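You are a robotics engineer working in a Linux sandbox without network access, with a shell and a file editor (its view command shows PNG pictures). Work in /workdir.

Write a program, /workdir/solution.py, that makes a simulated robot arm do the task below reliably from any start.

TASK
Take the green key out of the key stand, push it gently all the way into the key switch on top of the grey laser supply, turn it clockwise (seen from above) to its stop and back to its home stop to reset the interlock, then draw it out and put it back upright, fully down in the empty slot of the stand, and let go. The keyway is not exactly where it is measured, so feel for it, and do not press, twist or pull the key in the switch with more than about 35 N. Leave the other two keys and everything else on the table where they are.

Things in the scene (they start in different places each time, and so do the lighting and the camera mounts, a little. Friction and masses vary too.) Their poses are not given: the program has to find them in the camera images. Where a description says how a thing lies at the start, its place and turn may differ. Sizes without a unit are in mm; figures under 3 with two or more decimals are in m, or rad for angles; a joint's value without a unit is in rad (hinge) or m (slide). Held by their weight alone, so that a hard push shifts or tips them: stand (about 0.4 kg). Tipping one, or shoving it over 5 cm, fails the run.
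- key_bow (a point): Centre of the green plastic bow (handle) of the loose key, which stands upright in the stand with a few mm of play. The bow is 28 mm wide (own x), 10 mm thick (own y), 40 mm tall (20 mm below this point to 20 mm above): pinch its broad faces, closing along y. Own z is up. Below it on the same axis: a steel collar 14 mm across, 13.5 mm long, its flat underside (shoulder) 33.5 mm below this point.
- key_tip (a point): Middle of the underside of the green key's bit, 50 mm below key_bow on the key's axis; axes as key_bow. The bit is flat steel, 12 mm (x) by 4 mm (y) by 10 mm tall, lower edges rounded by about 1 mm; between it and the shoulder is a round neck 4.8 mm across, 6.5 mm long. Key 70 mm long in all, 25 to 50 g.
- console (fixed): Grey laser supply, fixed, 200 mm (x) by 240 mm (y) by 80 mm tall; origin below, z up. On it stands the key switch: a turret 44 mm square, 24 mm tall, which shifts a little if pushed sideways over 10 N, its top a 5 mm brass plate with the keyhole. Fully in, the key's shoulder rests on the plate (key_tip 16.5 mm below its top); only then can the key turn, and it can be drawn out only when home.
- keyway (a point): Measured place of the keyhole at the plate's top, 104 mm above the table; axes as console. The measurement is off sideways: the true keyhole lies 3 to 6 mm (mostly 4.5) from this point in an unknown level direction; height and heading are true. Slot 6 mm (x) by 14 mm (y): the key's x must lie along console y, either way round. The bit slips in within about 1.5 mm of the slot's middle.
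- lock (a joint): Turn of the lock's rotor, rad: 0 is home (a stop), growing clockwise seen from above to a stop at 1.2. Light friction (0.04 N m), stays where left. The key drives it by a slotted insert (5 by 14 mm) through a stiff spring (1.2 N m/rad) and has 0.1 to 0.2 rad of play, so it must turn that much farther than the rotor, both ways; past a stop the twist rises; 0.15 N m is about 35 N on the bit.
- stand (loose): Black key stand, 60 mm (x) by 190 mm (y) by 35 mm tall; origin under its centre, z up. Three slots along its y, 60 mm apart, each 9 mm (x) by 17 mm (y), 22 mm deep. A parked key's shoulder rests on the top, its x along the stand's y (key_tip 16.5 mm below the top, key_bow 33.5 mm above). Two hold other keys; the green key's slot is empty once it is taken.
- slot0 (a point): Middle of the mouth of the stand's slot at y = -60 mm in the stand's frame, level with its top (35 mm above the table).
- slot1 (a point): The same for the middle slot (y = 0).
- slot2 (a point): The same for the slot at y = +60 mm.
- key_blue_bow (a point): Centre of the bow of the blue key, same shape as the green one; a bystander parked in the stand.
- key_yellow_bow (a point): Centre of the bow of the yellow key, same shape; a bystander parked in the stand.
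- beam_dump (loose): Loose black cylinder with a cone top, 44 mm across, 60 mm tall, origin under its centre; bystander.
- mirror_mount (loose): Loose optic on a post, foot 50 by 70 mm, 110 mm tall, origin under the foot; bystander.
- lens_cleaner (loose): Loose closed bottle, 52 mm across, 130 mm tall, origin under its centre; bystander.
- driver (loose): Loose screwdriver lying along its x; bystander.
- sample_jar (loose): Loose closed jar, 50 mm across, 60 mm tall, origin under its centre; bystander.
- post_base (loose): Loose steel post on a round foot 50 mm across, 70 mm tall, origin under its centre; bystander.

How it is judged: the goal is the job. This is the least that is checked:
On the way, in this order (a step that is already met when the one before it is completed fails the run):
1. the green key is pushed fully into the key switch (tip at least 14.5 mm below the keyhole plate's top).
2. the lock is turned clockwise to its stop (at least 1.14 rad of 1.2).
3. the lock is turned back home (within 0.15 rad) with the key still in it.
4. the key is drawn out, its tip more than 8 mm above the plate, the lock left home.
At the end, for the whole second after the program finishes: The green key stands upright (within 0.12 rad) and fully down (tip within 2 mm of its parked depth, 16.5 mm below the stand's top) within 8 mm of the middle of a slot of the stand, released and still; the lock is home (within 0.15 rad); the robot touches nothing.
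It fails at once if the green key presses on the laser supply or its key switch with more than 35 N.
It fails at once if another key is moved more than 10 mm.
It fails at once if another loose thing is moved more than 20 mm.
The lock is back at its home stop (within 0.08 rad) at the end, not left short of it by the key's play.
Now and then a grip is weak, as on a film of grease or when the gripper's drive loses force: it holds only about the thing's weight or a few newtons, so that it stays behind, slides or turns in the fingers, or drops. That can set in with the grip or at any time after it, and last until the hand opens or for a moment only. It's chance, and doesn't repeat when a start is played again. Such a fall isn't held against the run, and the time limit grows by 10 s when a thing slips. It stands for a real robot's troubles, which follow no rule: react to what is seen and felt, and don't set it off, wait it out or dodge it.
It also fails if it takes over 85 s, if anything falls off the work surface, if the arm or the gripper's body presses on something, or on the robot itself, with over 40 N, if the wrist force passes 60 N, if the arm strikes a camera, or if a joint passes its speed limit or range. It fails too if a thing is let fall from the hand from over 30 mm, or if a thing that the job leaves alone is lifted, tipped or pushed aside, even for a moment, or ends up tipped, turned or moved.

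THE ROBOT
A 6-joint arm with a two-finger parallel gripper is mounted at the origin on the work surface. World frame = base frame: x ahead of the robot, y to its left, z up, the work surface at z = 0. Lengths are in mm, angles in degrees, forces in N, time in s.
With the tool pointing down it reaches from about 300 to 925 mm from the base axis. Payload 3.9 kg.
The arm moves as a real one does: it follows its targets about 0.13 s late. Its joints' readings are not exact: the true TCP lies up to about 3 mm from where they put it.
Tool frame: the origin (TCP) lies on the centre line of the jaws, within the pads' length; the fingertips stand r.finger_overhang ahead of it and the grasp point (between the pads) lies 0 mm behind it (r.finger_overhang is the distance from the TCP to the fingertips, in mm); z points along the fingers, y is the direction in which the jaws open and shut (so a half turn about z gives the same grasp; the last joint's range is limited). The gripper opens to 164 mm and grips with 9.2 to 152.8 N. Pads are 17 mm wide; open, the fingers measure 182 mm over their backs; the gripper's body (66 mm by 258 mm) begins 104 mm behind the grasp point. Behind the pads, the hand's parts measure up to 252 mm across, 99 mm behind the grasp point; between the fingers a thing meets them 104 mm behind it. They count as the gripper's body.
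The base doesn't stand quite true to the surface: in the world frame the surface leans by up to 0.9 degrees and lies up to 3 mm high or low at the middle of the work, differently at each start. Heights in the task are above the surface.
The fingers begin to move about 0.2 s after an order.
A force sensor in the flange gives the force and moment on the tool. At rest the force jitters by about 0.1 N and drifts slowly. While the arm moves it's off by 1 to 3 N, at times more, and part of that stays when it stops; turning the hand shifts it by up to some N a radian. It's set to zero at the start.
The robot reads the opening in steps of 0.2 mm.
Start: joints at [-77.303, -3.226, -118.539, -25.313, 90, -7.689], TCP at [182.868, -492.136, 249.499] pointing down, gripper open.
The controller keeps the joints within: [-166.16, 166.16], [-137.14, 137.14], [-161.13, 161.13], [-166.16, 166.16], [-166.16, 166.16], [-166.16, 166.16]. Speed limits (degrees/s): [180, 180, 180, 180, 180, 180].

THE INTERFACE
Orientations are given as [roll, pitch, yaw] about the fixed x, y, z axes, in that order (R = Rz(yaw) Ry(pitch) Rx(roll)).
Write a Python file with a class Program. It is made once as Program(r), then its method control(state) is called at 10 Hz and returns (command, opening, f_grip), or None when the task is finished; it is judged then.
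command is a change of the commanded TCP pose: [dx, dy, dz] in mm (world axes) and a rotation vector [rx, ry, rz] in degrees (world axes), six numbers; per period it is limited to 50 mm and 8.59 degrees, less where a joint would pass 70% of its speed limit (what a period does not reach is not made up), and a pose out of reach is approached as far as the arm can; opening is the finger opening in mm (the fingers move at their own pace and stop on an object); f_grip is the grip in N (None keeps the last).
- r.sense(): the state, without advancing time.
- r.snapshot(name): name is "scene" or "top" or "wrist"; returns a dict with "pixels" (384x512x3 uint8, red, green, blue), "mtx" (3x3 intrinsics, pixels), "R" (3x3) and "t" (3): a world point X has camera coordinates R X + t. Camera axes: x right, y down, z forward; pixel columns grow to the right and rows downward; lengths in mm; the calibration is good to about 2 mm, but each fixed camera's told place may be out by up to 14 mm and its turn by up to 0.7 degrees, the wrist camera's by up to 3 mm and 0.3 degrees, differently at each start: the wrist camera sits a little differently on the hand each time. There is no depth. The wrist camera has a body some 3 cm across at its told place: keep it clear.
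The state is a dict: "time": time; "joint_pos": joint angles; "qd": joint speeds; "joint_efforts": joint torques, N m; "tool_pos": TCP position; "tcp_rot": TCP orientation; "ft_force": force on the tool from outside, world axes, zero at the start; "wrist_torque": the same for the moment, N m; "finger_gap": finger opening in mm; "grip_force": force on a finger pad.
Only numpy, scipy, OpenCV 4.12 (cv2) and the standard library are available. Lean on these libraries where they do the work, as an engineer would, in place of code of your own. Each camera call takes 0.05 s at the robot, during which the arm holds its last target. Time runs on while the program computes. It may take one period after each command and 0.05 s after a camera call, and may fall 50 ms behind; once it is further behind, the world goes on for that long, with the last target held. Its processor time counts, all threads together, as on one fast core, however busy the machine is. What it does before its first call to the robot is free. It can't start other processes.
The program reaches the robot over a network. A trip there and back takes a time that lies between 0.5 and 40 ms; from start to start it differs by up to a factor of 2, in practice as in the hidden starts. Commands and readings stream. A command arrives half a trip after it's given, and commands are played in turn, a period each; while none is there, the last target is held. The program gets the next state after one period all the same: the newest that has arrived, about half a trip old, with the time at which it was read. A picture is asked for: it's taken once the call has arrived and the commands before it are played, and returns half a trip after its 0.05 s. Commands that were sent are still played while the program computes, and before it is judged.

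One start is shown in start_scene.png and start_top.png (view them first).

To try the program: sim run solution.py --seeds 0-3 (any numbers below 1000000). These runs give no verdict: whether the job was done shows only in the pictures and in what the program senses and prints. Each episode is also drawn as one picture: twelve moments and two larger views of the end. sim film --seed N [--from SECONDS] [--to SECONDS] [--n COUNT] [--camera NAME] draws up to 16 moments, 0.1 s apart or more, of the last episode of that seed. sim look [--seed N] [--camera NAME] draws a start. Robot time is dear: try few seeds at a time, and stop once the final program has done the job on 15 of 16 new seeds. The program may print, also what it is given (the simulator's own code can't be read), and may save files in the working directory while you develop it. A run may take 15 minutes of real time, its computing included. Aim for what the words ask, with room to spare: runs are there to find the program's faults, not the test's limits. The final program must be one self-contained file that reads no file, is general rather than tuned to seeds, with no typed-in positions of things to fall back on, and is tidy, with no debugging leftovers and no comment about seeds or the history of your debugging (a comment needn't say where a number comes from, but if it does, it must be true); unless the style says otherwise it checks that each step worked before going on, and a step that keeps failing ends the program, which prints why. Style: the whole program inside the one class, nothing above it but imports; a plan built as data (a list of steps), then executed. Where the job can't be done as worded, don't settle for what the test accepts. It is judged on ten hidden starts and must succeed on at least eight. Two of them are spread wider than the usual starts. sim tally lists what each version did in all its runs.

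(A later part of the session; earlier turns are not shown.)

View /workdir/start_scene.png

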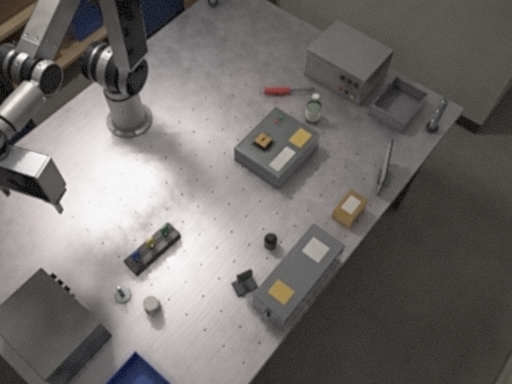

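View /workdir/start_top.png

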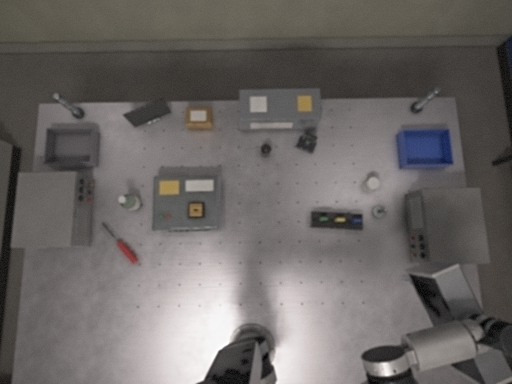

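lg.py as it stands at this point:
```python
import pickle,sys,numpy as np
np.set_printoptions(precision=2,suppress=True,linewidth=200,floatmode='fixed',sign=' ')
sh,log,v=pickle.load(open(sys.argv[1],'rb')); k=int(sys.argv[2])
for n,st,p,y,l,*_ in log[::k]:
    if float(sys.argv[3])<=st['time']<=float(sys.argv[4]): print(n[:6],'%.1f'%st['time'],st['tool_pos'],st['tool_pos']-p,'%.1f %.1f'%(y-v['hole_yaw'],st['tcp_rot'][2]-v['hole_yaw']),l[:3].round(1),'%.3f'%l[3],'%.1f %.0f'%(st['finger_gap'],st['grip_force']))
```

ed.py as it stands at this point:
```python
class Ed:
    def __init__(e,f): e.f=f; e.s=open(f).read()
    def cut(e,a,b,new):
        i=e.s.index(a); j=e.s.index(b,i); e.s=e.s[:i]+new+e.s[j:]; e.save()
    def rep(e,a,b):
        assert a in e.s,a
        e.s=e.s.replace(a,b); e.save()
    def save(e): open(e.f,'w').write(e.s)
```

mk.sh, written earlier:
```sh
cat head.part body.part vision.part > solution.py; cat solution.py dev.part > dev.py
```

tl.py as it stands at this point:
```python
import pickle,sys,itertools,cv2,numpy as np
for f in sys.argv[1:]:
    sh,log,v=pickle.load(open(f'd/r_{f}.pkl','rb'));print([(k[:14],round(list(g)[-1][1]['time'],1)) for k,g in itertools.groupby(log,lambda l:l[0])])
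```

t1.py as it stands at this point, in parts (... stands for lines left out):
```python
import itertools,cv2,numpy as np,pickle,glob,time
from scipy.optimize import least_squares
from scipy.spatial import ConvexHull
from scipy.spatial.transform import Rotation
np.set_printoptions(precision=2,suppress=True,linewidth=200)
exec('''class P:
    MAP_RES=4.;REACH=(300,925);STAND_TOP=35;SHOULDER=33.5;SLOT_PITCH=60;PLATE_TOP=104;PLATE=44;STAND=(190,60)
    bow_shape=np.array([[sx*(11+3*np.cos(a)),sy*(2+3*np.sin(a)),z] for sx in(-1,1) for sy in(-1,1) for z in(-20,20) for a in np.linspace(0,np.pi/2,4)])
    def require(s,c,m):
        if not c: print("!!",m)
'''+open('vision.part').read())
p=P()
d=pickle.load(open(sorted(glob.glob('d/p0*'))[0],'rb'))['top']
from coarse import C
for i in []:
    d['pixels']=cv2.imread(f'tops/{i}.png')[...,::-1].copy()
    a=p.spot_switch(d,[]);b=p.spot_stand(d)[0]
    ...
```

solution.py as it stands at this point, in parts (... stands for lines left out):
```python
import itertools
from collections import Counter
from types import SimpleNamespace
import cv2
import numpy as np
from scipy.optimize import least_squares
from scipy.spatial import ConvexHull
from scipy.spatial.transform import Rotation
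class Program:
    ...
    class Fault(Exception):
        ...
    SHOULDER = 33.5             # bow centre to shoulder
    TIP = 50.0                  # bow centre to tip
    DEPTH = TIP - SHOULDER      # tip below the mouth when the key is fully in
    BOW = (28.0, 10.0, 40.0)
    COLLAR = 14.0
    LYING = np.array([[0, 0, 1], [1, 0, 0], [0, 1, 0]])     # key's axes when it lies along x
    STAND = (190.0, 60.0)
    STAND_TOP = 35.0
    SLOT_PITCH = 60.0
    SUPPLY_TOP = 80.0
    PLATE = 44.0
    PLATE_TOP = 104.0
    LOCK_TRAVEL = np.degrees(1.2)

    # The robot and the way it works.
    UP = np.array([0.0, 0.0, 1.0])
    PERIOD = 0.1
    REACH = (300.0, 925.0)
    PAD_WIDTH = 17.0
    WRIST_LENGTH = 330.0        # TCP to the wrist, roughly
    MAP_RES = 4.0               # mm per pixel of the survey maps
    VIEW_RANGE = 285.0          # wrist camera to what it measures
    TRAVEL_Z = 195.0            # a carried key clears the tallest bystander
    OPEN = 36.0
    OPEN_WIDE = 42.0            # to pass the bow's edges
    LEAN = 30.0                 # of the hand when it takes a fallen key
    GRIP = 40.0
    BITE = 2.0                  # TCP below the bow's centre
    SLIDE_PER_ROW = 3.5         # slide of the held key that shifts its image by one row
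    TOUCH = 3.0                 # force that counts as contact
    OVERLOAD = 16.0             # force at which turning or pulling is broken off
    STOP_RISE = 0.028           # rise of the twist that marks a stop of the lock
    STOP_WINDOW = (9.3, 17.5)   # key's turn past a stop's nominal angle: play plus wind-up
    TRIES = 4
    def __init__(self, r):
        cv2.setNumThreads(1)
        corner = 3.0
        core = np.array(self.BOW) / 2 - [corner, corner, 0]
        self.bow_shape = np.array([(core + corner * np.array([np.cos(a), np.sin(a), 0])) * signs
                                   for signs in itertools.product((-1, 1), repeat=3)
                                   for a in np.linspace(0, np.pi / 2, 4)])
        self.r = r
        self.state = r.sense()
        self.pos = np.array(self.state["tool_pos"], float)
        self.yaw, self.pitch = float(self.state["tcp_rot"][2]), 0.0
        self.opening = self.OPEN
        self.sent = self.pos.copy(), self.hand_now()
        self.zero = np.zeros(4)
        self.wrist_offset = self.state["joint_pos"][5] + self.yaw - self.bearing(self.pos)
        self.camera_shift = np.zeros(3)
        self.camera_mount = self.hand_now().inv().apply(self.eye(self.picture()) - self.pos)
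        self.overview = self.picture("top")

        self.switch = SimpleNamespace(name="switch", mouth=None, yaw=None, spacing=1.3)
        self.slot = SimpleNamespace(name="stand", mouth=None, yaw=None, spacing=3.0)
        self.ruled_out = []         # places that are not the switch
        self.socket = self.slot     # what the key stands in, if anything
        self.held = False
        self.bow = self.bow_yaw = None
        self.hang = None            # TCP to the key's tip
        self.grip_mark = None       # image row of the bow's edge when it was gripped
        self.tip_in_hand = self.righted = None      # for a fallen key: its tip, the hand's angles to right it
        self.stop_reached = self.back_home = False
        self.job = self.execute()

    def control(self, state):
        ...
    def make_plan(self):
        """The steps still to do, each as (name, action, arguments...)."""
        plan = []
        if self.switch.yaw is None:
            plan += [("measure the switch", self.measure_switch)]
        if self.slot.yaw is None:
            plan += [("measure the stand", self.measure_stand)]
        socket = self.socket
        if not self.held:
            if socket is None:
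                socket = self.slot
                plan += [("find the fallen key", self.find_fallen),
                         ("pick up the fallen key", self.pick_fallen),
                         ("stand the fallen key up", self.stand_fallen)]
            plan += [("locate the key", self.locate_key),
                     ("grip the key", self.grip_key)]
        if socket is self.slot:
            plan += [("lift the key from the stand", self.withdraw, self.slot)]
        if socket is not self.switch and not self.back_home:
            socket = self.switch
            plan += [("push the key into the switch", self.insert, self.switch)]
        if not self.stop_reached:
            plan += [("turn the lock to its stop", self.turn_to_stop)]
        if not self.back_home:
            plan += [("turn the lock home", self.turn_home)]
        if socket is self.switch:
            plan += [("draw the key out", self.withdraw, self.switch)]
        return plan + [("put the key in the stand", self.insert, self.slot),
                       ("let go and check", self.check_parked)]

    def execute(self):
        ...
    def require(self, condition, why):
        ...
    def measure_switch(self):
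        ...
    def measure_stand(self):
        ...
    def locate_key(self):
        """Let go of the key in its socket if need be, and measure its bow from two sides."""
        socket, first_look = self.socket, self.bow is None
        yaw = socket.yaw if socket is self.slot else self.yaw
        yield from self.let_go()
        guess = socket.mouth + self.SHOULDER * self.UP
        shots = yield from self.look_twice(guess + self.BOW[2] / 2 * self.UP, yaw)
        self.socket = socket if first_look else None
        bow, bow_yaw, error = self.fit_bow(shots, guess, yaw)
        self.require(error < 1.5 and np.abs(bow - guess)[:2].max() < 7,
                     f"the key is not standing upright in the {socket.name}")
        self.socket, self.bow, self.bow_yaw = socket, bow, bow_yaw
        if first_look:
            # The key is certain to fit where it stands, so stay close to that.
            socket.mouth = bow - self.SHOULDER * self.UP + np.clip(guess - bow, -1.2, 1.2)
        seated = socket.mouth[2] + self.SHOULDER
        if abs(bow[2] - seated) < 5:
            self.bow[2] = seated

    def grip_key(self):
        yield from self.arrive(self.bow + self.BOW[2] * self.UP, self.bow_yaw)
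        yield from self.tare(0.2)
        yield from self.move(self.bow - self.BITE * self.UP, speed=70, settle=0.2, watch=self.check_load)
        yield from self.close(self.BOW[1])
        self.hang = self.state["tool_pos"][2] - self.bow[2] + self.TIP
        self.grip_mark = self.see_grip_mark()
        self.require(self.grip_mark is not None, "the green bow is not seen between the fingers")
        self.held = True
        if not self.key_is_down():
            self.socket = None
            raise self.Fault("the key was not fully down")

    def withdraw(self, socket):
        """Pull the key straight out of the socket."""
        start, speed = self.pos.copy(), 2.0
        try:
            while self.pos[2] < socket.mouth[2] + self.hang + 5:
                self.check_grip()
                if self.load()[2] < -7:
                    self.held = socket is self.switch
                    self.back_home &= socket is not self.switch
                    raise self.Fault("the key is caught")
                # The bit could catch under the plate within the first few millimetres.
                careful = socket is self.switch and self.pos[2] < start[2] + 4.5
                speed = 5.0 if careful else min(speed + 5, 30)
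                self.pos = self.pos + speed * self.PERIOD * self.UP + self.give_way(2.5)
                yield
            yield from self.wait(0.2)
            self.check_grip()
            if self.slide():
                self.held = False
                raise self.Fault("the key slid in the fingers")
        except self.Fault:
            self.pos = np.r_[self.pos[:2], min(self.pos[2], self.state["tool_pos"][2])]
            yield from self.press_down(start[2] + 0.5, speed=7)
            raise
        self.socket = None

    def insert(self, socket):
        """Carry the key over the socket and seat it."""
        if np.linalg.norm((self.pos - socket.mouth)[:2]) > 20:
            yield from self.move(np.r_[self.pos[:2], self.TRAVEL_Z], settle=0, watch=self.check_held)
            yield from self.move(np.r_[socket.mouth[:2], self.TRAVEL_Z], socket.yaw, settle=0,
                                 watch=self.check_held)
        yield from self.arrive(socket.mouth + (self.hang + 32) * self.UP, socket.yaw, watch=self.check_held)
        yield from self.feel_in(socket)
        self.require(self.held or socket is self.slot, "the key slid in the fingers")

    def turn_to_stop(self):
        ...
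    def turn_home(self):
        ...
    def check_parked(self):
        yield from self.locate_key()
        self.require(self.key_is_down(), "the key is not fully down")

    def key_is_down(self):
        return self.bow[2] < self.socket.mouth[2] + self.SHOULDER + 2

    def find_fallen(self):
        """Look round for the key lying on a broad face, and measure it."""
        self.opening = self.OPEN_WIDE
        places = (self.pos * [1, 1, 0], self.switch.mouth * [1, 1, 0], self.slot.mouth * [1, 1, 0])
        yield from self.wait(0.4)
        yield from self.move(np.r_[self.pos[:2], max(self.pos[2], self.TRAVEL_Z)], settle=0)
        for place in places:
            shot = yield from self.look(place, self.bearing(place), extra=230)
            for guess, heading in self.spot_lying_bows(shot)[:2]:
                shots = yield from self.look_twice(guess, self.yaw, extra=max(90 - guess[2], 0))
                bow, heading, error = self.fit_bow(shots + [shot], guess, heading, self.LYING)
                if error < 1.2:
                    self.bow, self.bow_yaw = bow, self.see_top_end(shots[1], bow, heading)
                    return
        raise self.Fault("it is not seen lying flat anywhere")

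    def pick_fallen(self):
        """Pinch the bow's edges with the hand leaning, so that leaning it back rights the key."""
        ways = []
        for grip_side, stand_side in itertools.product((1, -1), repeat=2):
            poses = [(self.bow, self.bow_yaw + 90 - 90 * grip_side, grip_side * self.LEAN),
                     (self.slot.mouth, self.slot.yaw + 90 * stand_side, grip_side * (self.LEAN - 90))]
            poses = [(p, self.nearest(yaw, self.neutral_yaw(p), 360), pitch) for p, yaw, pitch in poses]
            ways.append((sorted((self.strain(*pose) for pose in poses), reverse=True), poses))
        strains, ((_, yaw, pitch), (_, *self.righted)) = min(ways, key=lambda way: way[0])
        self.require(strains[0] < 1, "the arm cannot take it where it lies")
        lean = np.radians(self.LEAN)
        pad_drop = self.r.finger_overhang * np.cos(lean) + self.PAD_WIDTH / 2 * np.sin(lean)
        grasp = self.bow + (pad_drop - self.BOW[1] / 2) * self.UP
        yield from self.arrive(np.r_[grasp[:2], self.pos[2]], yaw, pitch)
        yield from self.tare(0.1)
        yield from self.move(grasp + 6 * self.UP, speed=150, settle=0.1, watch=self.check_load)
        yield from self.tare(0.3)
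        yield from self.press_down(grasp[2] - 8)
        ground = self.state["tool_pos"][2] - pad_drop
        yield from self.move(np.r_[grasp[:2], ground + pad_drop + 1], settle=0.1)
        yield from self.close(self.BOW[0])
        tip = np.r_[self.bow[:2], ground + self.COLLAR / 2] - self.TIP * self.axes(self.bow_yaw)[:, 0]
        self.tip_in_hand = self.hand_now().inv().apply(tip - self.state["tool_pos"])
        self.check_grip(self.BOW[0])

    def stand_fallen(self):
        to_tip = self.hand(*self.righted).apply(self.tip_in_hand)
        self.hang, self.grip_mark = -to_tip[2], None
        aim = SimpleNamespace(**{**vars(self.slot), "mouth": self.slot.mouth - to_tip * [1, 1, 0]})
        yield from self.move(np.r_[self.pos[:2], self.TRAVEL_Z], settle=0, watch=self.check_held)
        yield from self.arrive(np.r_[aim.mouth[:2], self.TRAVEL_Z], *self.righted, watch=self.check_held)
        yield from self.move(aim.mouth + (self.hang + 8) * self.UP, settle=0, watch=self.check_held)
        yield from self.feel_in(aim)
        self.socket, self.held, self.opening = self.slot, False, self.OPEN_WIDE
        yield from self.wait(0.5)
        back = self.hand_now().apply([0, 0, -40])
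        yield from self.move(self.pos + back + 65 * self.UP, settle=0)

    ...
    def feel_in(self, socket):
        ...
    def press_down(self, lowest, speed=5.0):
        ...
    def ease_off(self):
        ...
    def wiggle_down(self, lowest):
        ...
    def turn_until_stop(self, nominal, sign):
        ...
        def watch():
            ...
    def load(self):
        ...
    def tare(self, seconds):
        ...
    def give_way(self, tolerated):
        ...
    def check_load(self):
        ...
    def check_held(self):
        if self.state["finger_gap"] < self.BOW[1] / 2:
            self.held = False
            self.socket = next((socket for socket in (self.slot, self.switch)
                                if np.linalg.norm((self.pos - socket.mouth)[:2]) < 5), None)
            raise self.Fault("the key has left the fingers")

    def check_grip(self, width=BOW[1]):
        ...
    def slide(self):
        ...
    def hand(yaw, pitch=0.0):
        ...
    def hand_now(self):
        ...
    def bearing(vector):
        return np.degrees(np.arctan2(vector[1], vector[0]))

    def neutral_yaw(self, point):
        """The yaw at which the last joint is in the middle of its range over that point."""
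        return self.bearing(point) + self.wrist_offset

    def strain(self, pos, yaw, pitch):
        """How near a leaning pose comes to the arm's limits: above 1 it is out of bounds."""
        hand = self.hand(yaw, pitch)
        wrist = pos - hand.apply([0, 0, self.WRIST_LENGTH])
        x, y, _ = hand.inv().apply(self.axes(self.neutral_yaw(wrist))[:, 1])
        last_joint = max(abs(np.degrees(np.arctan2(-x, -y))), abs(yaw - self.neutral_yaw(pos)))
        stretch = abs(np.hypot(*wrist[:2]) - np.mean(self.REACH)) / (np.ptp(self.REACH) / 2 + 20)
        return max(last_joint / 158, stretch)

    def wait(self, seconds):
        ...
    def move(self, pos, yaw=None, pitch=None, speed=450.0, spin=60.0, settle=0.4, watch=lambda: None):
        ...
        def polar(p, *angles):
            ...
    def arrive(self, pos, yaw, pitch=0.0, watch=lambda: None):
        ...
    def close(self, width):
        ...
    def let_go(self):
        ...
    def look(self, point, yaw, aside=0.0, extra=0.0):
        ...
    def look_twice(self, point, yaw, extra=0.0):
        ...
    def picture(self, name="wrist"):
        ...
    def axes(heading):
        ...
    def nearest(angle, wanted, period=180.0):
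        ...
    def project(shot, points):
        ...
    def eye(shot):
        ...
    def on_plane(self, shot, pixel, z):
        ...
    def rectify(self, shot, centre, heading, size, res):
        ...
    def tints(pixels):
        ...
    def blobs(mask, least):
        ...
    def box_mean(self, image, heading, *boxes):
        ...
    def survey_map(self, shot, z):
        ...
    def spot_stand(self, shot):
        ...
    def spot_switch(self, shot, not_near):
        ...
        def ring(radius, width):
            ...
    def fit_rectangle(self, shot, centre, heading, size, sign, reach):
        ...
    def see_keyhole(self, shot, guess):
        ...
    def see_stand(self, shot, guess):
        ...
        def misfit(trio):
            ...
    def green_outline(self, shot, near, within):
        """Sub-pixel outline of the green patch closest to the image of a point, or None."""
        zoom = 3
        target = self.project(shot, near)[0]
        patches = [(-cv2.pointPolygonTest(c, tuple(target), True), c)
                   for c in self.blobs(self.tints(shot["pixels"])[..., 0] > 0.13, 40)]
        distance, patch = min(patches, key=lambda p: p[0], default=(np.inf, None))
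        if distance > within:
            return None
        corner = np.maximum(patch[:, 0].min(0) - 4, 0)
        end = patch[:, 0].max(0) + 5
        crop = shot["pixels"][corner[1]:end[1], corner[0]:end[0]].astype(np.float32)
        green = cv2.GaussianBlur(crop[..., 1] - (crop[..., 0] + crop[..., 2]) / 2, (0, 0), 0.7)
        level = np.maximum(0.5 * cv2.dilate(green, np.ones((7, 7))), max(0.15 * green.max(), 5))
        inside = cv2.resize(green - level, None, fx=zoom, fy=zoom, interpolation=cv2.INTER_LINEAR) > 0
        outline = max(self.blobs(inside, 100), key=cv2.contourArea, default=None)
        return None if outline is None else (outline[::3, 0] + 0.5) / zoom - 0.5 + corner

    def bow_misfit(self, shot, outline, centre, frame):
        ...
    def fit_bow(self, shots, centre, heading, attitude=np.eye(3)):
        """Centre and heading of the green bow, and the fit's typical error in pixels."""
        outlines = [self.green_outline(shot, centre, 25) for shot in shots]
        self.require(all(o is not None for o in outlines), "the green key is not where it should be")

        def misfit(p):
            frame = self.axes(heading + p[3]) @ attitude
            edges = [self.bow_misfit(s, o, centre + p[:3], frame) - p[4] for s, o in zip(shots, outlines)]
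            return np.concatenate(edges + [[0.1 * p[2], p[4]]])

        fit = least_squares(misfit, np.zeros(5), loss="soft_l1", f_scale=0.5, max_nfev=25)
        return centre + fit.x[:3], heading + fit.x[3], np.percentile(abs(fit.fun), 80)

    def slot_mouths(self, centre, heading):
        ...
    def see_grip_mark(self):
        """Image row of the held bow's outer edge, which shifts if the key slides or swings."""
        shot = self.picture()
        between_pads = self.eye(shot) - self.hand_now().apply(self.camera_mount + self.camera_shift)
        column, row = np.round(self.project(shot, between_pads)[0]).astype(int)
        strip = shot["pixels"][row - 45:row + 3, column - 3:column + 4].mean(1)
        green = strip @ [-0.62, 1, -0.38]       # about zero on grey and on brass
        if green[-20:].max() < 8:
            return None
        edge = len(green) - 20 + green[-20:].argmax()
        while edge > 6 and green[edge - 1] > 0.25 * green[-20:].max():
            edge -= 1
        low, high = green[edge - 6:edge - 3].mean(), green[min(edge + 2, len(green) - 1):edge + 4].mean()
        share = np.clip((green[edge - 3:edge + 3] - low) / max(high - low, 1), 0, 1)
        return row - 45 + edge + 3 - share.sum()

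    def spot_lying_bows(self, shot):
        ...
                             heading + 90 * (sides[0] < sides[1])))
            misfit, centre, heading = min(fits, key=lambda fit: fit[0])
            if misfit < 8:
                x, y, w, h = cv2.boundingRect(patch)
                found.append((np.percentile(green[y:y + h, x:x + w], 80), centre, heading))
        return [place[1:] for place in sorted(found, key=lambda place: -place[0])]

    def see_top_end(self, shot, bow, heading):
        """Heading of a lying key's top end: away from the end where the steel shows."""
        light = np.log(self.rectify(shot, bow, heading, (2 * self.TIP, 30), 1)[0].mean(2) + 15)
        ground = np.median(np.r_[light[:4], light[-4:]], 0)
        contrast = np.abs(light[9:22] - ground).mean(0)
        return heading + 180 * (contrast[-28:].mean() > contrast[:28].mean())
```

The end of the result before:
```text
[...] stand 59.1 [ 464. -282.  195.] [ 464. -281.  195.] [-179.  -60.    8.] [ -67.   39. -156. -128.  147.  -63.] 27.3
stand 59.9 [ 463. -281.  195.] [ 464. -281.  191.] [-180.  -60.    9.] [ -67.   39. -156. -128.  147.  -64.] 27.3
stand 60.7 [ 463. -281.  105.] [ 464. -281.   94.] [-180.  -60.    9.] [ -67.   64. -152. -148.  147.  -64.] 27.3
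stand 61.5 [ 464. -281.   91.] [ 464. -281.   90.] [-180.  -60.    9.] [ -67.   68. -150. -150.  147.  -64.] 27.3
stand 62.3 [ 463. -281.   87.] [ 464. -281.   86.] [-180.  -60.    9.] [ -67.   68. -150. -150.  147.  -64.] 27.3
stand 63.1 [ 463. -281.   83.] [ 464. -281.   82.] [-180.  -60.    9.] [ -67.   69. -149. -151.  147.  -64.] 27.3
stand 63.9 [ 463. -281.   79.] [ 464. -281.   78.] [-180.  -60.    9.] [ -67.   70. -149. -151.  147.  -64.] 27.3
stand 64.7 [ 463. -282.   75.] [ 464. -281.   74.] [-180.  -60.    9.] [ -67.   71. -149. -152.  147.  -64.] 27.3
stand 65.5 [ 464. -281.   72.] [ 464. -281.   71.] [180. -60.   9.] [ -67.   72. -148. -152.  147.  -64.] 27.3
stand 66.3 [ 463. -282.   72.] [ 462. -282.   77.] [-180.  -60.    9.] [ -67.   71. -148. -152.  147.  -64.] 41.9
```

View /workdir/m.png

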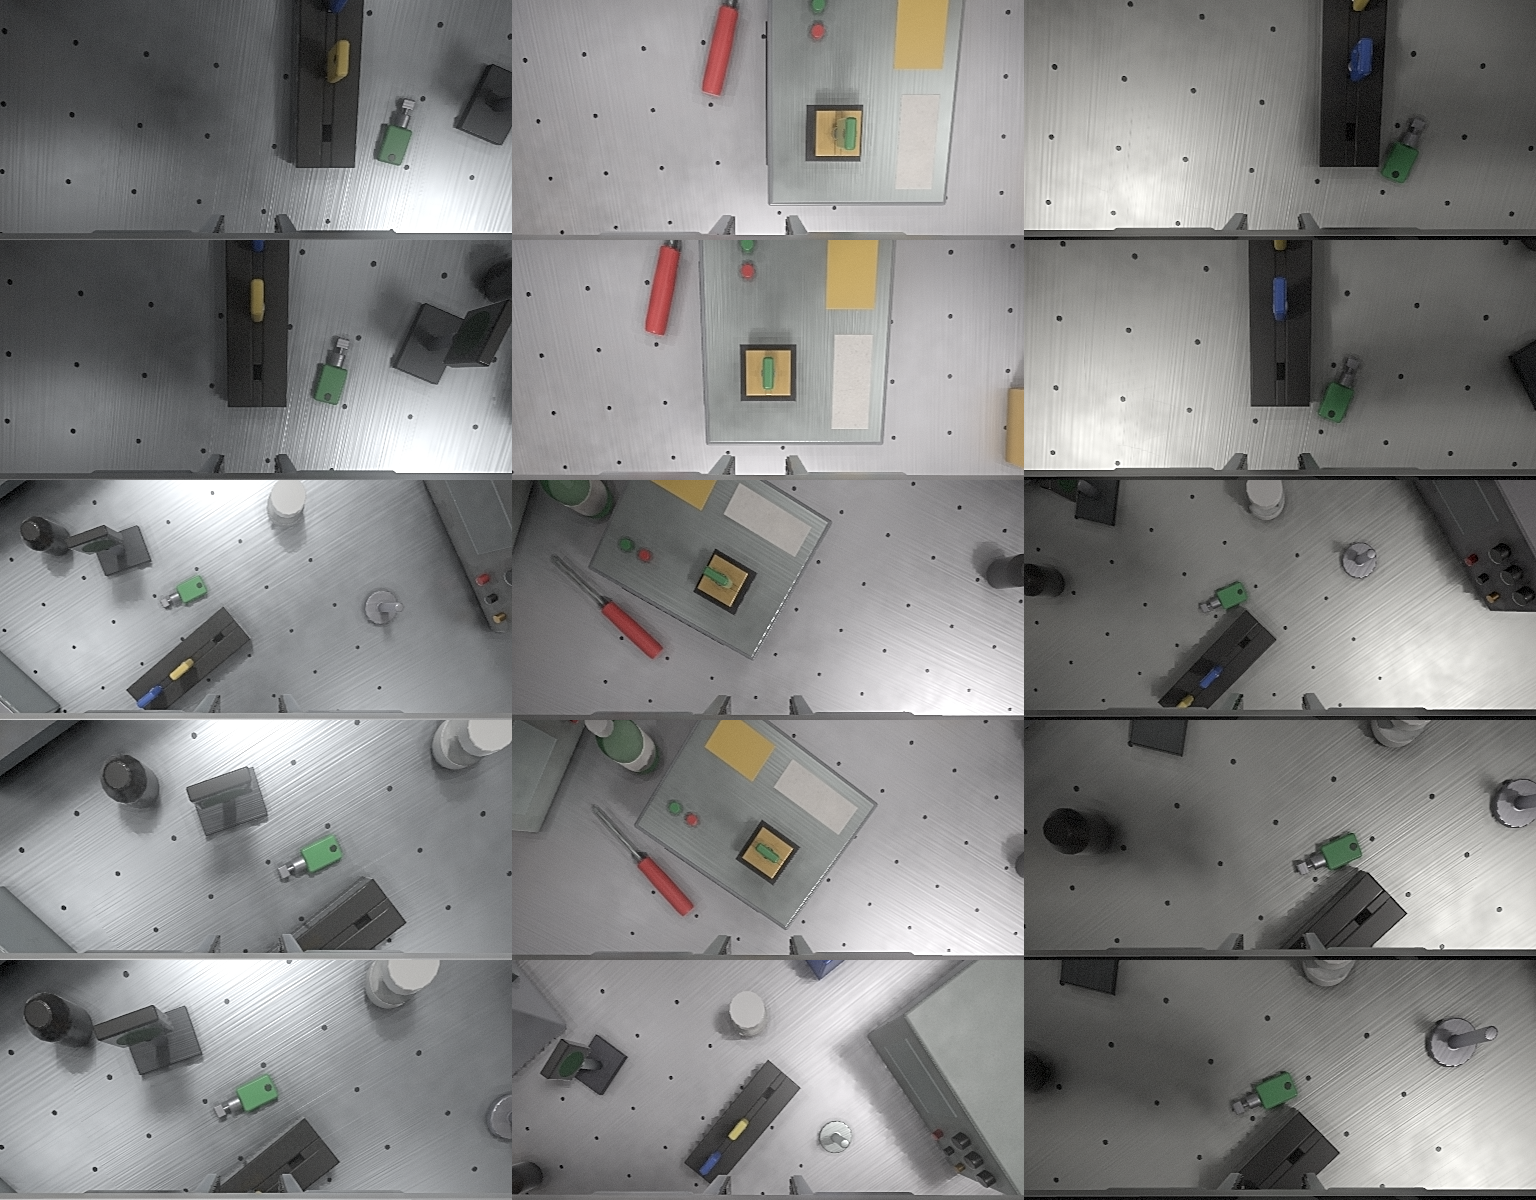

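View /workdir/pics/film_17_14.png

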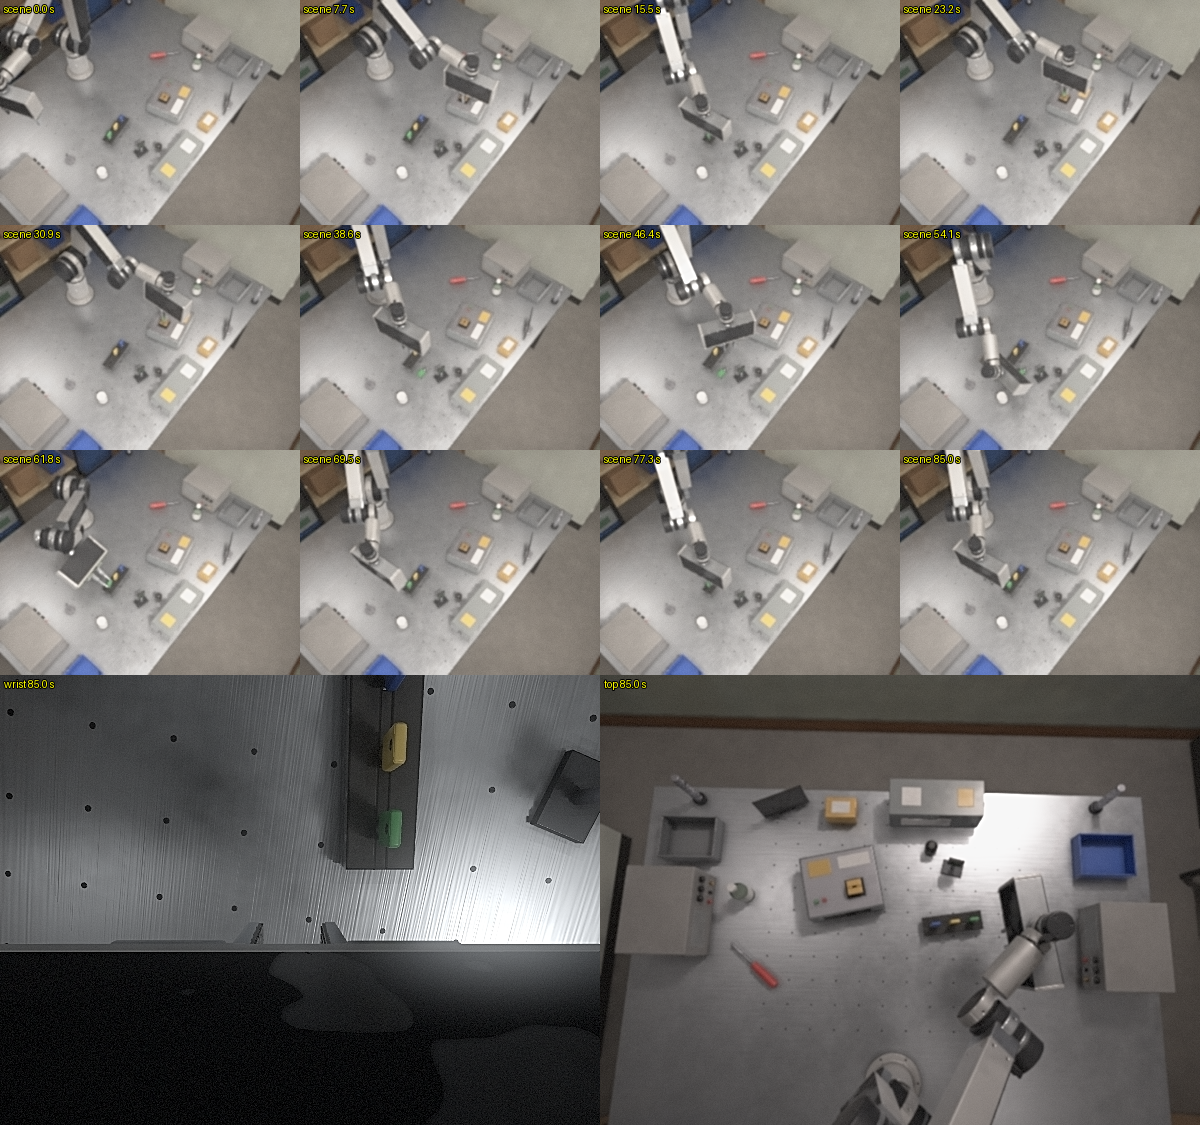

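```bash
cd /workdir; cat > t3.py <<'E'
import pickle,glob,numpy as np
from scipy.optimize import least_squares
from scipy.spatial.transform import Rotation as Ro
S=[l[1] for f in ('590_130','550_210') for l in pickle.load(open(f'd/r_{f}.pkl','rb'))[1][::5]]
q=np.radians([s['joint_pos'] for s in S]);P=np.array([s['tool_pos'] for s in S]);Z=Ro.from_euler('xyz',[s['tcp_rot'] for s in S],degrees=True).apply([0,0,1])
u=np.c_[np.cos(q[:,0]),np.sin(q[:,0]),0*q[:,0]];a=np.c_[-u[:,1],u[:,0],u[:,2]];z=np.array([0,0,1.])+0*u
d=lambda t:np.sin(t)[:,None]*u+np.cos(t)[:,None]*z
t4=q[:,1]-q[:,2]+q[:,3]
A=np.stack([z,d(q[:,1]),d(q[:,1]-q[:,2]),d(t4),a,Z],-1).reshape(-1,6)
x=np.linalg.lstsq(A,P.ravel(),rcond=None)[0];print(x,abs(A@x-P.ravel()).max(),abs((d(t4)*Z).sum(1)).max())
E
python3 t3.py; python3 lg.py d/r_520_290.pkl 3 19 29
python3 - <<'E'
from ed import Ed
e=Ed('vision.part')
e.rep("crop[..., 1] - (crop[..., 0] + crop[..., 2]) / 2","crop @ self.GREEN")
e.rep("strip @ [-0.62, 1, -0.38]       # about zero on grey and on brass","strip @ self.GREEN")
Ed('head.part').rep("    STAND =","    GREEN = np.array([-0.62, 1.0, -0.38])                   # colour weights that cancel grey and brass\n    STAND =")
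E
sh mk.sh; cat > t4.py <<'E'
import pickle,glob,numpy as np,cv2
from solution import Program
np.set_printoptions(precision=2,suppress=True)
ims=[]
for f in sorted(glob.glob('d/r_*')):
    sh,log,v=pickle.load(open(f,'rb'))
    p=Program.__new__(Program); p.__dict__.update(v); L=[]
    for s in sh:
        if s['step'][:3] in('loc','let'):
            p.state=s['st']; p.r=type('R',(),{'snapshot':lambda _,n:{k:s[k] for k in('pixels','mtx','R','t')}})()
            L.append((p.picture(),s['st']))
    for (a,_),(b,st) in zip(L[::2],L[1::2]):
        so=min((p.slot,p.switch),key=lambda k:np.linalg.norm((k.mouth-p.eye(b))[:2])); g=so.mouth+[0,0,33.5]
        try: c,h,e=p.fit_bow([a,b],g,st['tcp_rot'][2])
        except p.Fault: continue
        print(f,so.name,c-g,round(h-st['tcp_rot'][2],1),round(e,2))
        if so.name=='switch' or e>0.6:
          for s in (a,b):
            o=p.green_outline(s,g,25); m=o.mean(0).astype(int)-30
            im=cv2.resize(s['pixels'][m[1]:m[1]+60,m[0]:m[0]+60,::-1],None,fx=5,fy=5,interpolation=0)
            for x in o: cv2.circle(im,tuple(((x-m+.5)*5).astype(int).tolist()),1,(0,0,255))
            ims.append(im)
ims+=[ims[0]*0]*(-len(ims)%6)
cv2.imwrite('m.png',np.vstack([np.hstack(ims[i:i+6]) for i in range(0,len(ims),6)]))
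E
python3 t4.py
```

View /workdir/m.png

```text
[273.52 422.98 355.59 222.65  70.23 294.29] 6.821210263296962e-13 1.0688065016362103e-15
push t 19.0 [ 571.66 -440.08  175.25] [  0.49  -0.76 -19.75] 17.7 17.7 [-0.00  0.10 -0.70] 0.005 9.8 40
push t 19.3 [ 572.93 -436.91  195.21] [-12.75 -25.32   0.21] 17.1 17.6 [-1.40 -0.50 -1.40] -0.005 9.8 40
push t 19.6 [ 593.05 -396.81  195.50] [-24.84 -61.06   0.50] 15.3 16.7 [-0.50 -0.90 -0.70] 0.012 9.8 40
push t 19.9 [ 626.18 -311.89  195.54] [-21.34 -88.18   0.54] 12.8 14.8 [ 0.20 -1.10 -0.30] 0.004 10.0 17
push t 20.2 [ 652.29 -194.16  195.64] [  -5.09 -102.30    0.64] 9.9 12.2 [ 2.20 -0.40 -1.50] -0.010 10.0 5
push t 20.5 [656.08 -61.00 195.66] [  15.64 -100.85    0.66] 6.8 9.2 [ 2.10  0.40 -0.70] -0.009 10.0 5
push t 20.8 [ 633.44   67.39  195.77] [ 31.39 -85.55   0.77] 4.0 6.2 [ 1.70 -0.20 -0.80] -0.009 10.0 5
push t 21.1 [ 592.18  173.93  195.78] [ 35.19 -61.24   0.78] 1.7 3.5 [ 1.00  0.60 -1.30] -0.010 10.0 5
push t 21.4 [ 548.44  247.85  195.71] [ 24.82 -33.34   0.71] 0.3 1.4 [ 0.40  0.00 -1.30] -0.019 10.0 5
push t 21.7 [ 520.55  284.84  195.67] [ 4.44 -5.54  2.88] 0.0 0.2 [ 0.30  1.00 -0.50] -0.019 10.0 5
push t 22.0 [ 516.49  289.81  191.18] [ 0.39 -0.57  4.68] 0.0 -0.0 [ 0.60 -0.30 -0.70] -0.037 10.0 5
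push t 22.3 [ 516.29  289.88  187.19] [ 0.19 -0.50  0.70] 0.0 -0.0 [ 0.90 -0.40 -0.30] -0.016 10.0 5
push t 22.7 [ 516.50  290.11  183.31] [ 0.40 -0.27 20.44] 0.0 -0.0 [ 0.90 -0.00  0.50] -0.020 10.0 5
push t 23.0 [ 515.80  289.86  160.61] [-0.30 -0.52  2.12] 0.0 -0.0 [ 0.90  0.00 -1.00] -0.010 10.0 5
push t 23.3 [ 516.27  290.04  159.07] [ 0.17 -0.34  1.57] 0.0 0.0 [-0.10  0.10  0.60] 0.003 10.0 5
push t 23.6 [ 516.17  290.04  157.67] [ 0.06 -0.34  1.68] 0.0 0.0 [ 0.50 -0.50 -0.10] 0.003 10.0 5
push t 23.9 [ 516.12  290.04  156.08] [ 0.02 -0.34  1.58] 0.0 0.0 [ 0.70 -0.20  0.10] 0.011 10.0 5
push t 24.2 [ 516.18  289.99  154.62] [ 0.08 -0.39  1.63] 0.0 -0.0 [ 0.20 -0.30  0.20] -0.008 10.0 5
push t 24.5 [ 516.18  290.03  153.13] [ 0.08 -0.35  1.64] 0.0 0.0 [-0.30 -0.00 -0.20] 0.006 10.0 5
push t 24.8 [ 516.15  290.01  151.59] [ 0.04 -0.37  1.60] 0.0 -0.0 [ 0.30  0.20  0.20] 0.007 10.0 5
push t 25.1 [ 516.15  290.01  150.11] [ 0.04 -0.36  1.62] 0.0 0.0 [-0.30 -0.10 -0.10] 0.009 10.0 5
push t 25.4 [ 516.17  290.03  148.62] [ 0.07 -0.35  1.63] 0.0 -0.0 [-0.40 -0.20 -0.10] -0.016 10.0 5
push t 25.7 [ 516.16  290.03  147.11] [ 0.06 -0.35  1.62] 0.0 0.0 [-0.40 -0.10 -0.00] 0.007 10.0 5
push t 26.0 [ 516.17  290.04  145.61] [ 0.07 -0.34  1.62] 0.0 0.0 [ 0.10  0.10 -0.00] 0.004 10.0 5
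push t 26.3 [ 516.14  290.04  144.09] [ 0.03 -0.34  1.60] 0.0 0.0 [ 0.10  0.30 -0.30] 0.010 10.0 5
push t 26.6 [ 516.14  289.99  142.57] [ 0.04 -0.39  1.58] 0.0 0.0 [-0.20  0.40 -0.60] 0.008 10.0 5
push t 26.9 [ 516.17  290.04  141.11] [ 0.07 -0.33  1.62] 0.0 -0.0 [ 0.70  0.30 -0.10] 0.021 10.0 5
push t 27.2 [ 516.17  290.00  139.63] [ 0.07 -0.38  1.64] 0.0 -0.0 [ 0.30 -0.00  0.30] 0.007 10.0 5
push t 27.5 [ 516.12  290.02  138.07] [ 0.01 -0.36  1.58] 0.0 0.0 [ 0.10  0.10 -0.10] 0.005 10.0 5
push t 27.8 [ 516.18  290.04  136.64] [ 0.08 -0.34  1.65] 0.0 -0.0 [-0.20  0.30  0.40] -0.003 10.0 5
push t 28.1 [ 516.20  290.01  135.16] [ 0.10 -0.36  1.67] 0.0 -0.0 [-0.00 -0.00  0.40] 0.014 10.0 5
push t 28.4 [ 516.17  290.00  133.80] [ 0.07 -0.38 -0.60] 0.0 -0.0 [-0.10 -0.30  0.10] -0.001 10.0 5
push t 28.7 [ 515.68  289.74  134.08] [-0.42 -0.63 -0.32] 0.0 -0.0 [ 0.80 -0.00 -0.00] 0.004 10.0 5
d/r_430_320.pkl stand [-0.37 -0.19 -0.43] -0.2 0.37
d/r_430_320.pkl stand [-0.49  0.25 -1.05] 0.1 0.49
d/r_520_290.pkl stand [-0.37  0.33 -0.19] -0.3 0.38
d/r_520_290.pkl switch [ 0.11 -0.18  0.45] 0.1 0.94
d/r_540_70.pkl stand [ 0.22 -0.26 -0.78] -0.2 0.42
d/r_540_70.pkl stand [-2.65  0.07 -0.96] -0.1 0.4
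d/r_550_210.pkl stand [-0.68  0.73  0.23] 0.0 0.43
d/r_550_210.pkl stand [-0.74 -0.24  0.22] 0.3 0.57
d/r_590_130.pkl stand [ 0.35 -0.09 -1.24] 0.1 0.6
d/r_590_130.pkl stand [-0.13 -0.31 -0.97] 0.7 0.6
d/r_590_320.pkl stand [-0.03 -0.95 -0.26] -0.1 0.39
d/r_590_320.pkl stand [ 0.29 -0.49 -0.69] -0.1 0.4
d/r_590_320.pkl stand [ 0.04  0.3  -0.93] -0.1 0.4
d/r_650_120.pkl stand [ 1.12 -0.35 -1.1 ] -0.1 0.42
d/r_650_120.pkl stand [ 0.67  0.18 -1.33] 0.5 0.4
```

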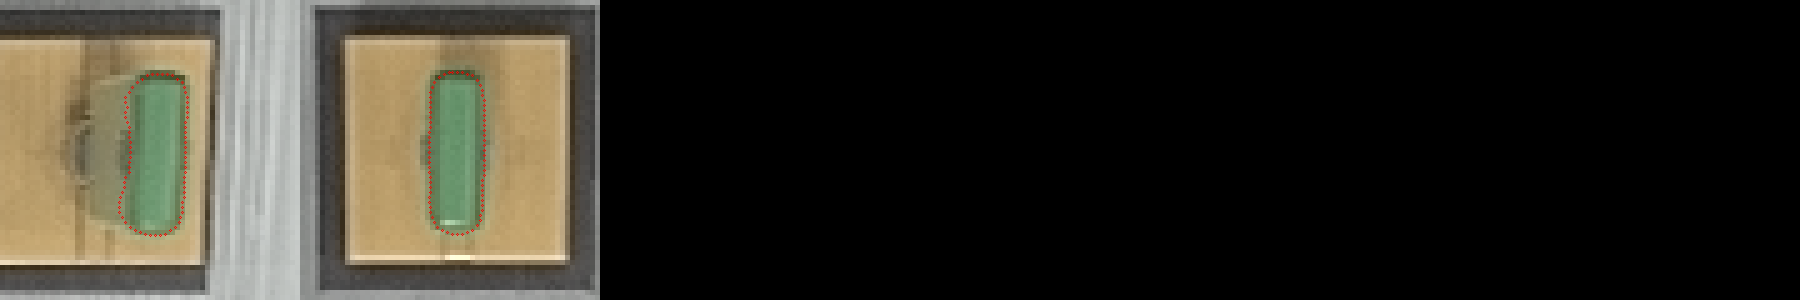

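```bash
cd /workdir; python3 - <<'E'
from ed import Ed
e=Ed('vision.part')
e.rep('''        self.require(all(o is not None for o in outlines), "the green key is not where it should be")
''','''        if any(outline is None for outline in outlines):
            return centre, heading, np.inf
''')
e.rep('''        return centre + fit.x[:3], heading + fit.x[3], np.percentile(abs(fit.fun), 80)''','''        # A face seen at a grazing angle mirrors the ground and may be missing from the outline.
        fit = least_squares(misfit, fit.x, loss="cauchy", f_scale=0.7, max_nfev=15)
        return centre + fit.x[:3], heading + fit.x[3], np.percentile(abs(fit.fun), 65)''')
i=e.s.index("    def see_top_end")
e.s=e.s[:i]+'''    def see_top_end(self, shot, bow, heading):
        """Heading of a lying key's top end, where the bow has its dark eyelet."""
        green = self.rectify(shot, bow + self.BOW[1] / 2 * self.UP, heading, (30, 4), 1)[0] @ self.GREEN
        return heading + 180 * (green[:, :8].mean() < green[:, -8:].mean())
'''
e.save()
e=Ed('head.part')
e.rep("    WRIST_LENGTH = 330.0        # TCP to the wrist, roughly\n","    LINKS = (273.5, 423.0, 355.6, 70.2, 222.7, 294.3)       # base, upper arm, forearm, offset, wrist, hand\n    JOINT_RANGE = np.array([166.16, 137.14, 161.13, 166.16, 166.16, 166.16])\n")
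e.rep("    LEAN = 30.0                 #","    LEANS = (30.0, 40.0, 50.0)  #")
e.rep("TRAVEL_Z = 195.0","TRAVEL_Z = 190.0")
e=Ed('body.part')
e.rep('''        self.wrist_offset = self.state["joint_pos"][5] + self.yaw - self.bearing(self.pos)\n''','')
e.rep("return self.bearing(point) + self.wrist_offset","return self.bearing(point) - np.degrees(np.arcsin(min(self.LINKS[3] / np.hypot(*point[:2]), 1)))")
e.cut("    def strain(","    def wait(",'''    def joint_margin(self, pos, yaw, pitch):
        """Degrees left to the nearest joint limit, or to a straight elbow, at that pose."""
        base, upper, fore, _, wrist, tool = self.LINKS
        hand = self.hand(yaw, pitch).as_matrix()
        knuckle = pos - tool * hand[:, 2]
        j1 = self.neutral_yaw(knuckle)
        hand, knuckle = self.axes(j1).T @ hand, self.axes(j1).T @ knuckle
        slope = np.arctan2(-hand[2, 2], hand[0, 2])
        out, up = knuckle[0] - wrist * np.sin(slope), knuckle[2] - wrist * np.cos(slope) - base
        bend = np.arccos(np.clip((out ** 2 + up ** 2 - upper ** 2 - fore ** 2) / (2 * upper * fore), -1, 1))
        j2 = np.arctan2(out, up) - np.arctan2(fore * np.sin(bend), upper + fore * np.cos(bend))
        rest = [j2, -bend, slope - j2 - bend, np.arccos(-hand[1, 2]), np.arctan2(-hand[1, 0], -hand[1, 1])]
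        return min(np.min(self.JOINT_RANGE - np.abs(np.r_[j1, np.degrees(rest)])), np.degrees(bend) - 10)

''')
e.cut("        ways = []\n","        pad_drop =",'''        (yaw, pitch), self.righted = self.choose_leans()
        lean = np.radians(abs(pitch))
''')
e.rep("    def stand_fallen(self):\n",'''    def choose_leans(self):
        """The hand's (yaw, pitch) on the lying key and at the stand, leaning as little as will do."""
        ways = []
        parked = self.slot.mouth + self.SHOULDER * self.UP
        for lean, grip_side, stand_side in itertools.product(self.LEANS, (1, -1), (1, -1)):
            margins, angles = [], []
            for place, yaw, pitch in ((self.bow, self.bow_yaw + 90 - 90 * grip_side, grip_side * lean),
                                      (parked, self.slot.yaw + 90 * stand_side, grip_side * (lean - 90))):
                yaw = self.nearest(yaw, self.neutral_yaw(place), 360)
                above = np.r_[place[:2], self.TRAVEL_Z]
                margins += [self.joint_margin(place, yaw, pitch)]
                margins += [self.joint_margin(above, yaw, share * pitch) for share in (0, 0.5, 1)]
                angles.append((yaw, pitch))
            ways.append((min(min(margins), 8), -lean, min(margins), angles))
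        *_, margin, angles = max(ways)
        self.require(margin > 3, "the arm cannot take it where it lies")
        return angles

    def stand_fallen(self):
        """Right the key, put it in the stand and back away, so that it can be gripped properly."""
''')
e.rep("grasp + 6 * self.UP, speed=150","grasp + 5 * self.UP, speed=180")
e.rep('''                if error < 1.2:
                    self.bow, self.bow_yaw = bow, self.see_top_end(shots[1], bow, heading)
                    return
''','''                if error < 1.0:
                    self.bow, self.bow_yaw = bow, self.see_top_end(shots[1], bow, heading)
                    return
            for socket in (self.switch, self.slot):
                if self.green_outline(shot, socket.mouth + self.SHOULDER * self.UP, 2) is not None:
                    self.socket, self.opening = socket, self.OPEN
                    raise self.Fault(f"it seems to stand in the {socket.name}")
''')
e.rep("yaw = socket.yaw if socket is self.slot else self.yaw","yaw = socket.yaw if socket is self.slot else np.clip(self.yaw, socket.yaw - 85, socket.yaw + 15)")
e.rep("error < 1.5 and","error < 1.3 and")
e.rep('''            self.socket = next((socket for socket in (self.slot, self.switch)
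                                if np.linalg.norm((self.pos - socket.mouth)[:2]) < 5), None)''','''            self.socket = next((socket for socket in (self.slot, self.switch)
                                if np.linalg.norm((self.state["tool_pos"] - socket.mouth)[:2]) < 4), None)''')
e.rep('''            plan += [("locate the key", self.locate_key),''','''            if socket is self.slot and self.back_home and (self.socket is None or self.down):
                return plan + [("let go and check", self.check_parked)]
            plan += [("locate the key", self.locate_key),''')
e.rep('''        if abs(bow[2] - seated) < 5:
            self.bow[2] = seated''','''        self.down = bow[2] < seated + 4
        if self.down:
            self.bow[2] = seated''')
e.cut("self.require(self.key_is_down()","    def find_fallen",'self.require(self.down, "the key is not fully down")\n\n')
e.cut("        self.grip_mark = self.see_grip_mark()","    def withdraw",'''        if self.socket is self.switch and self.down:
            seated = yield from self.press_down(self.pos[2] - 6)
            self.require(seated, "the key's shoulder is not felt on the plate")
            self.hang = self.state["tool_pos"][2] - self.switch.mouth[2] + self.DEPTH
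            yield from self.ease_off()
        self.grip_mark = self.see_grip_mark()
        self.held = True
        if not self.down:
            self.socket, self.down = None, True
            raise self.Fault("the key was not fully down")

''')
e.rep("        self.held = False\n        self.bow =","        self.down = True            # it stands fully down in there\n        self.held = False           # it is gripped, and the grip can be trusted\n        self.bow =")
e.cut("        if np.linalg.norm((self.pos - socket.mouth)[:2]) > 20:","        yield from self.feel_in(socket)\n        self.require(self.held",'''        above = socket.mouth + (self.hang + 32) * self.UP
        if np.linalg.norm((self.pos - above)[:2]) > 20:
            yield from self.move(np.r_[self.pos[:2], self.TRAVEL_Z], settle=0, watch=self.check_held)
            if above[2] < self.TRAVEL_Z - 15:
                yield from self.move(np.r_[above[:2], self.TRAVEL_Z], socket.yaw, settle=0, watch=self.check_held)
        yield from self.arrive(above, socket.yaw, watch=self.check_held)
''')
e=Ed('dev.part')
e.rep("def hook(s, out): return out","def hook(s, out): return out if not (s.held and s.socket is None and s.state['grip_force'] < 20) else (out[0], out[1], 120.)")
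e.rep("'mingrip', min([l[1]['grip_force'] for l in s.log if l[5]] or [0])","'weak', [(round(l[1]['time'],1), round(l[1]['grip_force'],1)) for l in s.log if l[5] and l[1]['grip_force'] < 30][:30:3]")
e=Ed('drop.part'); e.rep('rng.choice(["push the key into the switch", "put the key in the stand"]); u = rng.uniform(0.15, 0.7)','"push the key into the switch"; u = rng.uniform(0.02, 0.5)')
E
sh mk.sh; python3 t4.py; cat > t5.py <<'E'
import pickle,numpy as np,collections,time
from solution import Program
sh,log,v=pickle.load(open('d/r_590_130.pkl','rb'))
p=Program.__new__(Program); p.__dict__.update(v)
for l in log[480:680:30]:
    s=l[1];print(round(p.joint_margin(s['tool_pos'],s['tcp_rot'][2],s['tcp_rot'][1]),1),round(min(p.JOINT_RANGE-abs(s['joint_pos'])),1))
r=np.random.default_rng(0);c=collections.Counter();t=time.time()
for i in range(300):
    p.slot.mouth=np.array([r.uniform(380,620),r.uniform(-420,-60),35]);p.slot.yaw=r.uniform(70,110);p.bow=np.array([r.uniform(400,680),r.uniform(-300,200),7]);p.bow_yaw=r.uniform(0,360)
    try:c[abs(p.choose_leans()[0][1])]+=1
    except p.Fault:c['no']+=1
print(c,(time.time()-t)/300)
E
python3 t5.py; sim run dev.py --seeds 100-107
```

```text
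d/r_430_320.pkl stand [-0.37 -0.19 -0.44] -0.3 0.25
d/r_430_320.pkl stand [-0.49  0.24 -1.06] 0.1 0.41
d/r_520_290.pkl stand [-0.37  0.33 -0.18] -0.3 0.29
d/r_520_290.pkl switch [ 0.1  -0.17 -1.58] -0.1 0.42
d/r_540_70.pkl stand [ 0.22 -0.26 -0.78] -0.2 0.37
d/r_540_70.pkl stand [-2.65  0.07 -0.96] -0.1 0.3
d/r_550_210.pkl stand [-0.68  0.73  0.23] 0.0 0.36
d/r_550_210.pkl stand [0. 0. 0.] 0.0 inf
52.1 52.1
52.0 52.0
52.1 52.1
6.1 6.0
2.4 2.4
1.4 1.4
8.4 7.9
Counter({30.0: 201, 40.0: 43, 'no': 35, 50.0: 21}) 0.005505570570627848
seed 100: ran (60.0 s, 0.38 s of it while the program computed)
  peaks (forces smoothed over 0.04 s; joint_speed as a share of its limit): {'wrist_N': 9.49, 'joint_speed': 0.47}
  printed:
    27.1 s: could not push the key into the switch: the key slid in the fingers
    Interlock reset and key put back.
    d/r_610_250.pkl {'bow': [[-0.04, -0.24, 0.04, 0.34, 0.35], [0.03, -0.1, -1.59, -0.02, 0.32], [-0.27, 0.21, 0.19, -0.15, 0.32]], 'mark': [205.42, 204.79, 205.87, 207.06, 205.83, 206.28, 205.51, 205.57], 'seat': [-3.72, 1.51, -0.39], 'past': [11.4, 12.6]} weak [(16.4, 21.8), (16.7, 21.3), (17.0, 21.3), (17.3, 21.3), (17.6, 21.3), (18.0, 21.3), (18.3, 21.3), (18.6, 21.3), (18.9, 21.3), (19.2, 21.3)]
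seed 101: ran (50.56 s, 0.38 s of it while the program computed)
  peaks (forces smoothed over 0.04 s; joint_speed as a share of its limit): {'wrist_N': 12.78, 'joint_speed': 0.48}
  printed:
    Interlock reset and key put back.
    d/r_500_250.pkl {'bow': [[-1.43, 0.55, 0.75, -0.19, 0.37], [-0.95, 0.23, 0.95, -0.29, 0.42]], 'mark': [205.48, 205.57, 205.77, 205.96, 206.23, 205.62, 205.64], 'seat': [-0.19, -0.12], 'past': [11.0, 12.6]} weak []
seed 102: ran (50.06 s, 0.38 s of it while the program computed)
  peaks (forces smoothed over 0.04 s; joint_speed as a share of its limit): {'wrist_N': 14.27, 'joint_speed': 0.48}
  printed:
    Interlock reset and key put back.
    d/r_430_230.pkl {'bow': [[-0.22, -1.15, 0.4, -0.06, 0.33], [-0.58, 0.28, 0.49, 0.47, 0.39]], 'mark': [200.68, 201.09, 201.14, 200.6, 201.42, 200.67, 201.06], 'seat': [-0.71, -0.17], 'past': [11.8, 11.8]} weak []
seed 103: ran (50.86 s, 0.37 s of it while the program computed)
  peaks (forces smoothed over 0.04 s; joint_speed as a share of its limit): {'wrist_N': 11.48, 'joint_speed': 0.48}
  printed:
    Interlock reset and key put back.
    d/r_490_240.pkl {'bow': [[-0.86, -0.39, 0.75, -0.24, 0.32], [-0.76, 0.49, 0.79, -0.19, 0.37]], 'mark': [204.7, 204.55, 205.22, 205.09, 205.45, 204.56, 204.71], 'seat': [-0.05, -0.13], 'past': [12.6, 12.2]} weak []
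seed 104: ran (48.7 s, 0.34 s of it while the program computed)
  peaks (forces smoothed over 0.04 s; joint_speed as a share of its limit): {'wrist_N': 12.17, 'joint_speed': 0.47}
  printed:
    Interlock reset and key put back.
    d/r_540_190.pkl {'bow': [[-0.51, -0.95, 0.09, -0.44, 0.36], [-0.21, -0.06, -0.19, -0.02, 0.37]], 'mark': [204.69, 204.51, 205.35, 205.79, 205.31, 204.64, 204.57], 'seat': [0.07, -0.13], 'past': [12.2, 12.2]} weak []
seed 105: ran (49.9 s, 0.34 s of it while the program computed)
  peaks (forces smoothed over 0.04 s; joint_speed as a share of its limit): {'wrist_N': 10.21, 'joint_speed': 0.47}
  printed:
    Interlock reset and key put back.
    d/r_590_170.pkl {'bow': [[0.55, 0.28, -1.47, 0.04, 0.3], [0.09, 0.56, -0.65, 0.53, 0.23]], 'mark': [202.33, 202.64, 202.84, 202.84, 202.74, 202.61, 202.34], 'seat': [-0.11, -0.15], 'past': [11.8, 11.8]} weak []
seed 106: ran (47.31 s, 0.34 s of it while the program computed)
  peaks (forces smoothed over 0.04 s; joint_speed as a share of its limit): {'wrist_N': 8.61, 'joint_speed': 0.47}
  printed:
    Interlock reset and key put back.
    d/r_580_40.pkl {'bow': [[-1.0, -0.55, 1.1, -0.18, 0.45], [-0.77, 0.08, 0.61, -0.16, 0.45]], 'mark': [202.64, 202.53, 202.53, 203.07, 202.64, 202.56, 202.67], 'seat': [-0.96, -0.08], 'past': [11.8, 11.0]} weak []
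seed 107: ran (48.23 s, 0.36 s of it while the program computed)
  peaks (forces smoothed over 0.04 s; joint_speed as a share of its limit): {'wrist_N': 9.97, 'joint_speed': 0.47}
  printed:
    Interlock reset and key put back.
    d/r_580_80.pkl {'bow': [[0.05, -0.24, -0.99, 0.04, 0.31], [-0.55, 0.43, -0.06, 0.18, 0.29]], 'mark': [203.13, 203.18, 202.52, 202.52, 202.87, 202.84, 202.77], 'seat': [0.23, -0.2], 'past': [12.2, 11.4]} weak []
seed 100 drawn, picture: /workdir/pics/film_25_100.png
seed 101 drawn, picture: /workdir/pics/film_25_101.png
seed 102 drawn, picture: /workdir/pics/film_25_102.png
seed 103 drawn, picture: /workdir/pics/film_25_103.png
seed 104 drawn, picture: /workdir/pics/film_25_104.png
seed 105 drawn, picture: /workdir/pics/film_25_105.png
seed 106 drawn, picture: /workdir/pics/film_25_106.png
seed 107 drawn, picture: /workdir/pics/film_25_107.png
8 run
Traceback (most recent call last):
  File "/workdir/t4.py", line 19, in <module>
    o=p.green_outline(s,g,25); m=o.mean(0).astype(int)-30
                                 ^^^^^^
AttributeError: 'NoneType' object has no attribute 'mean'
```

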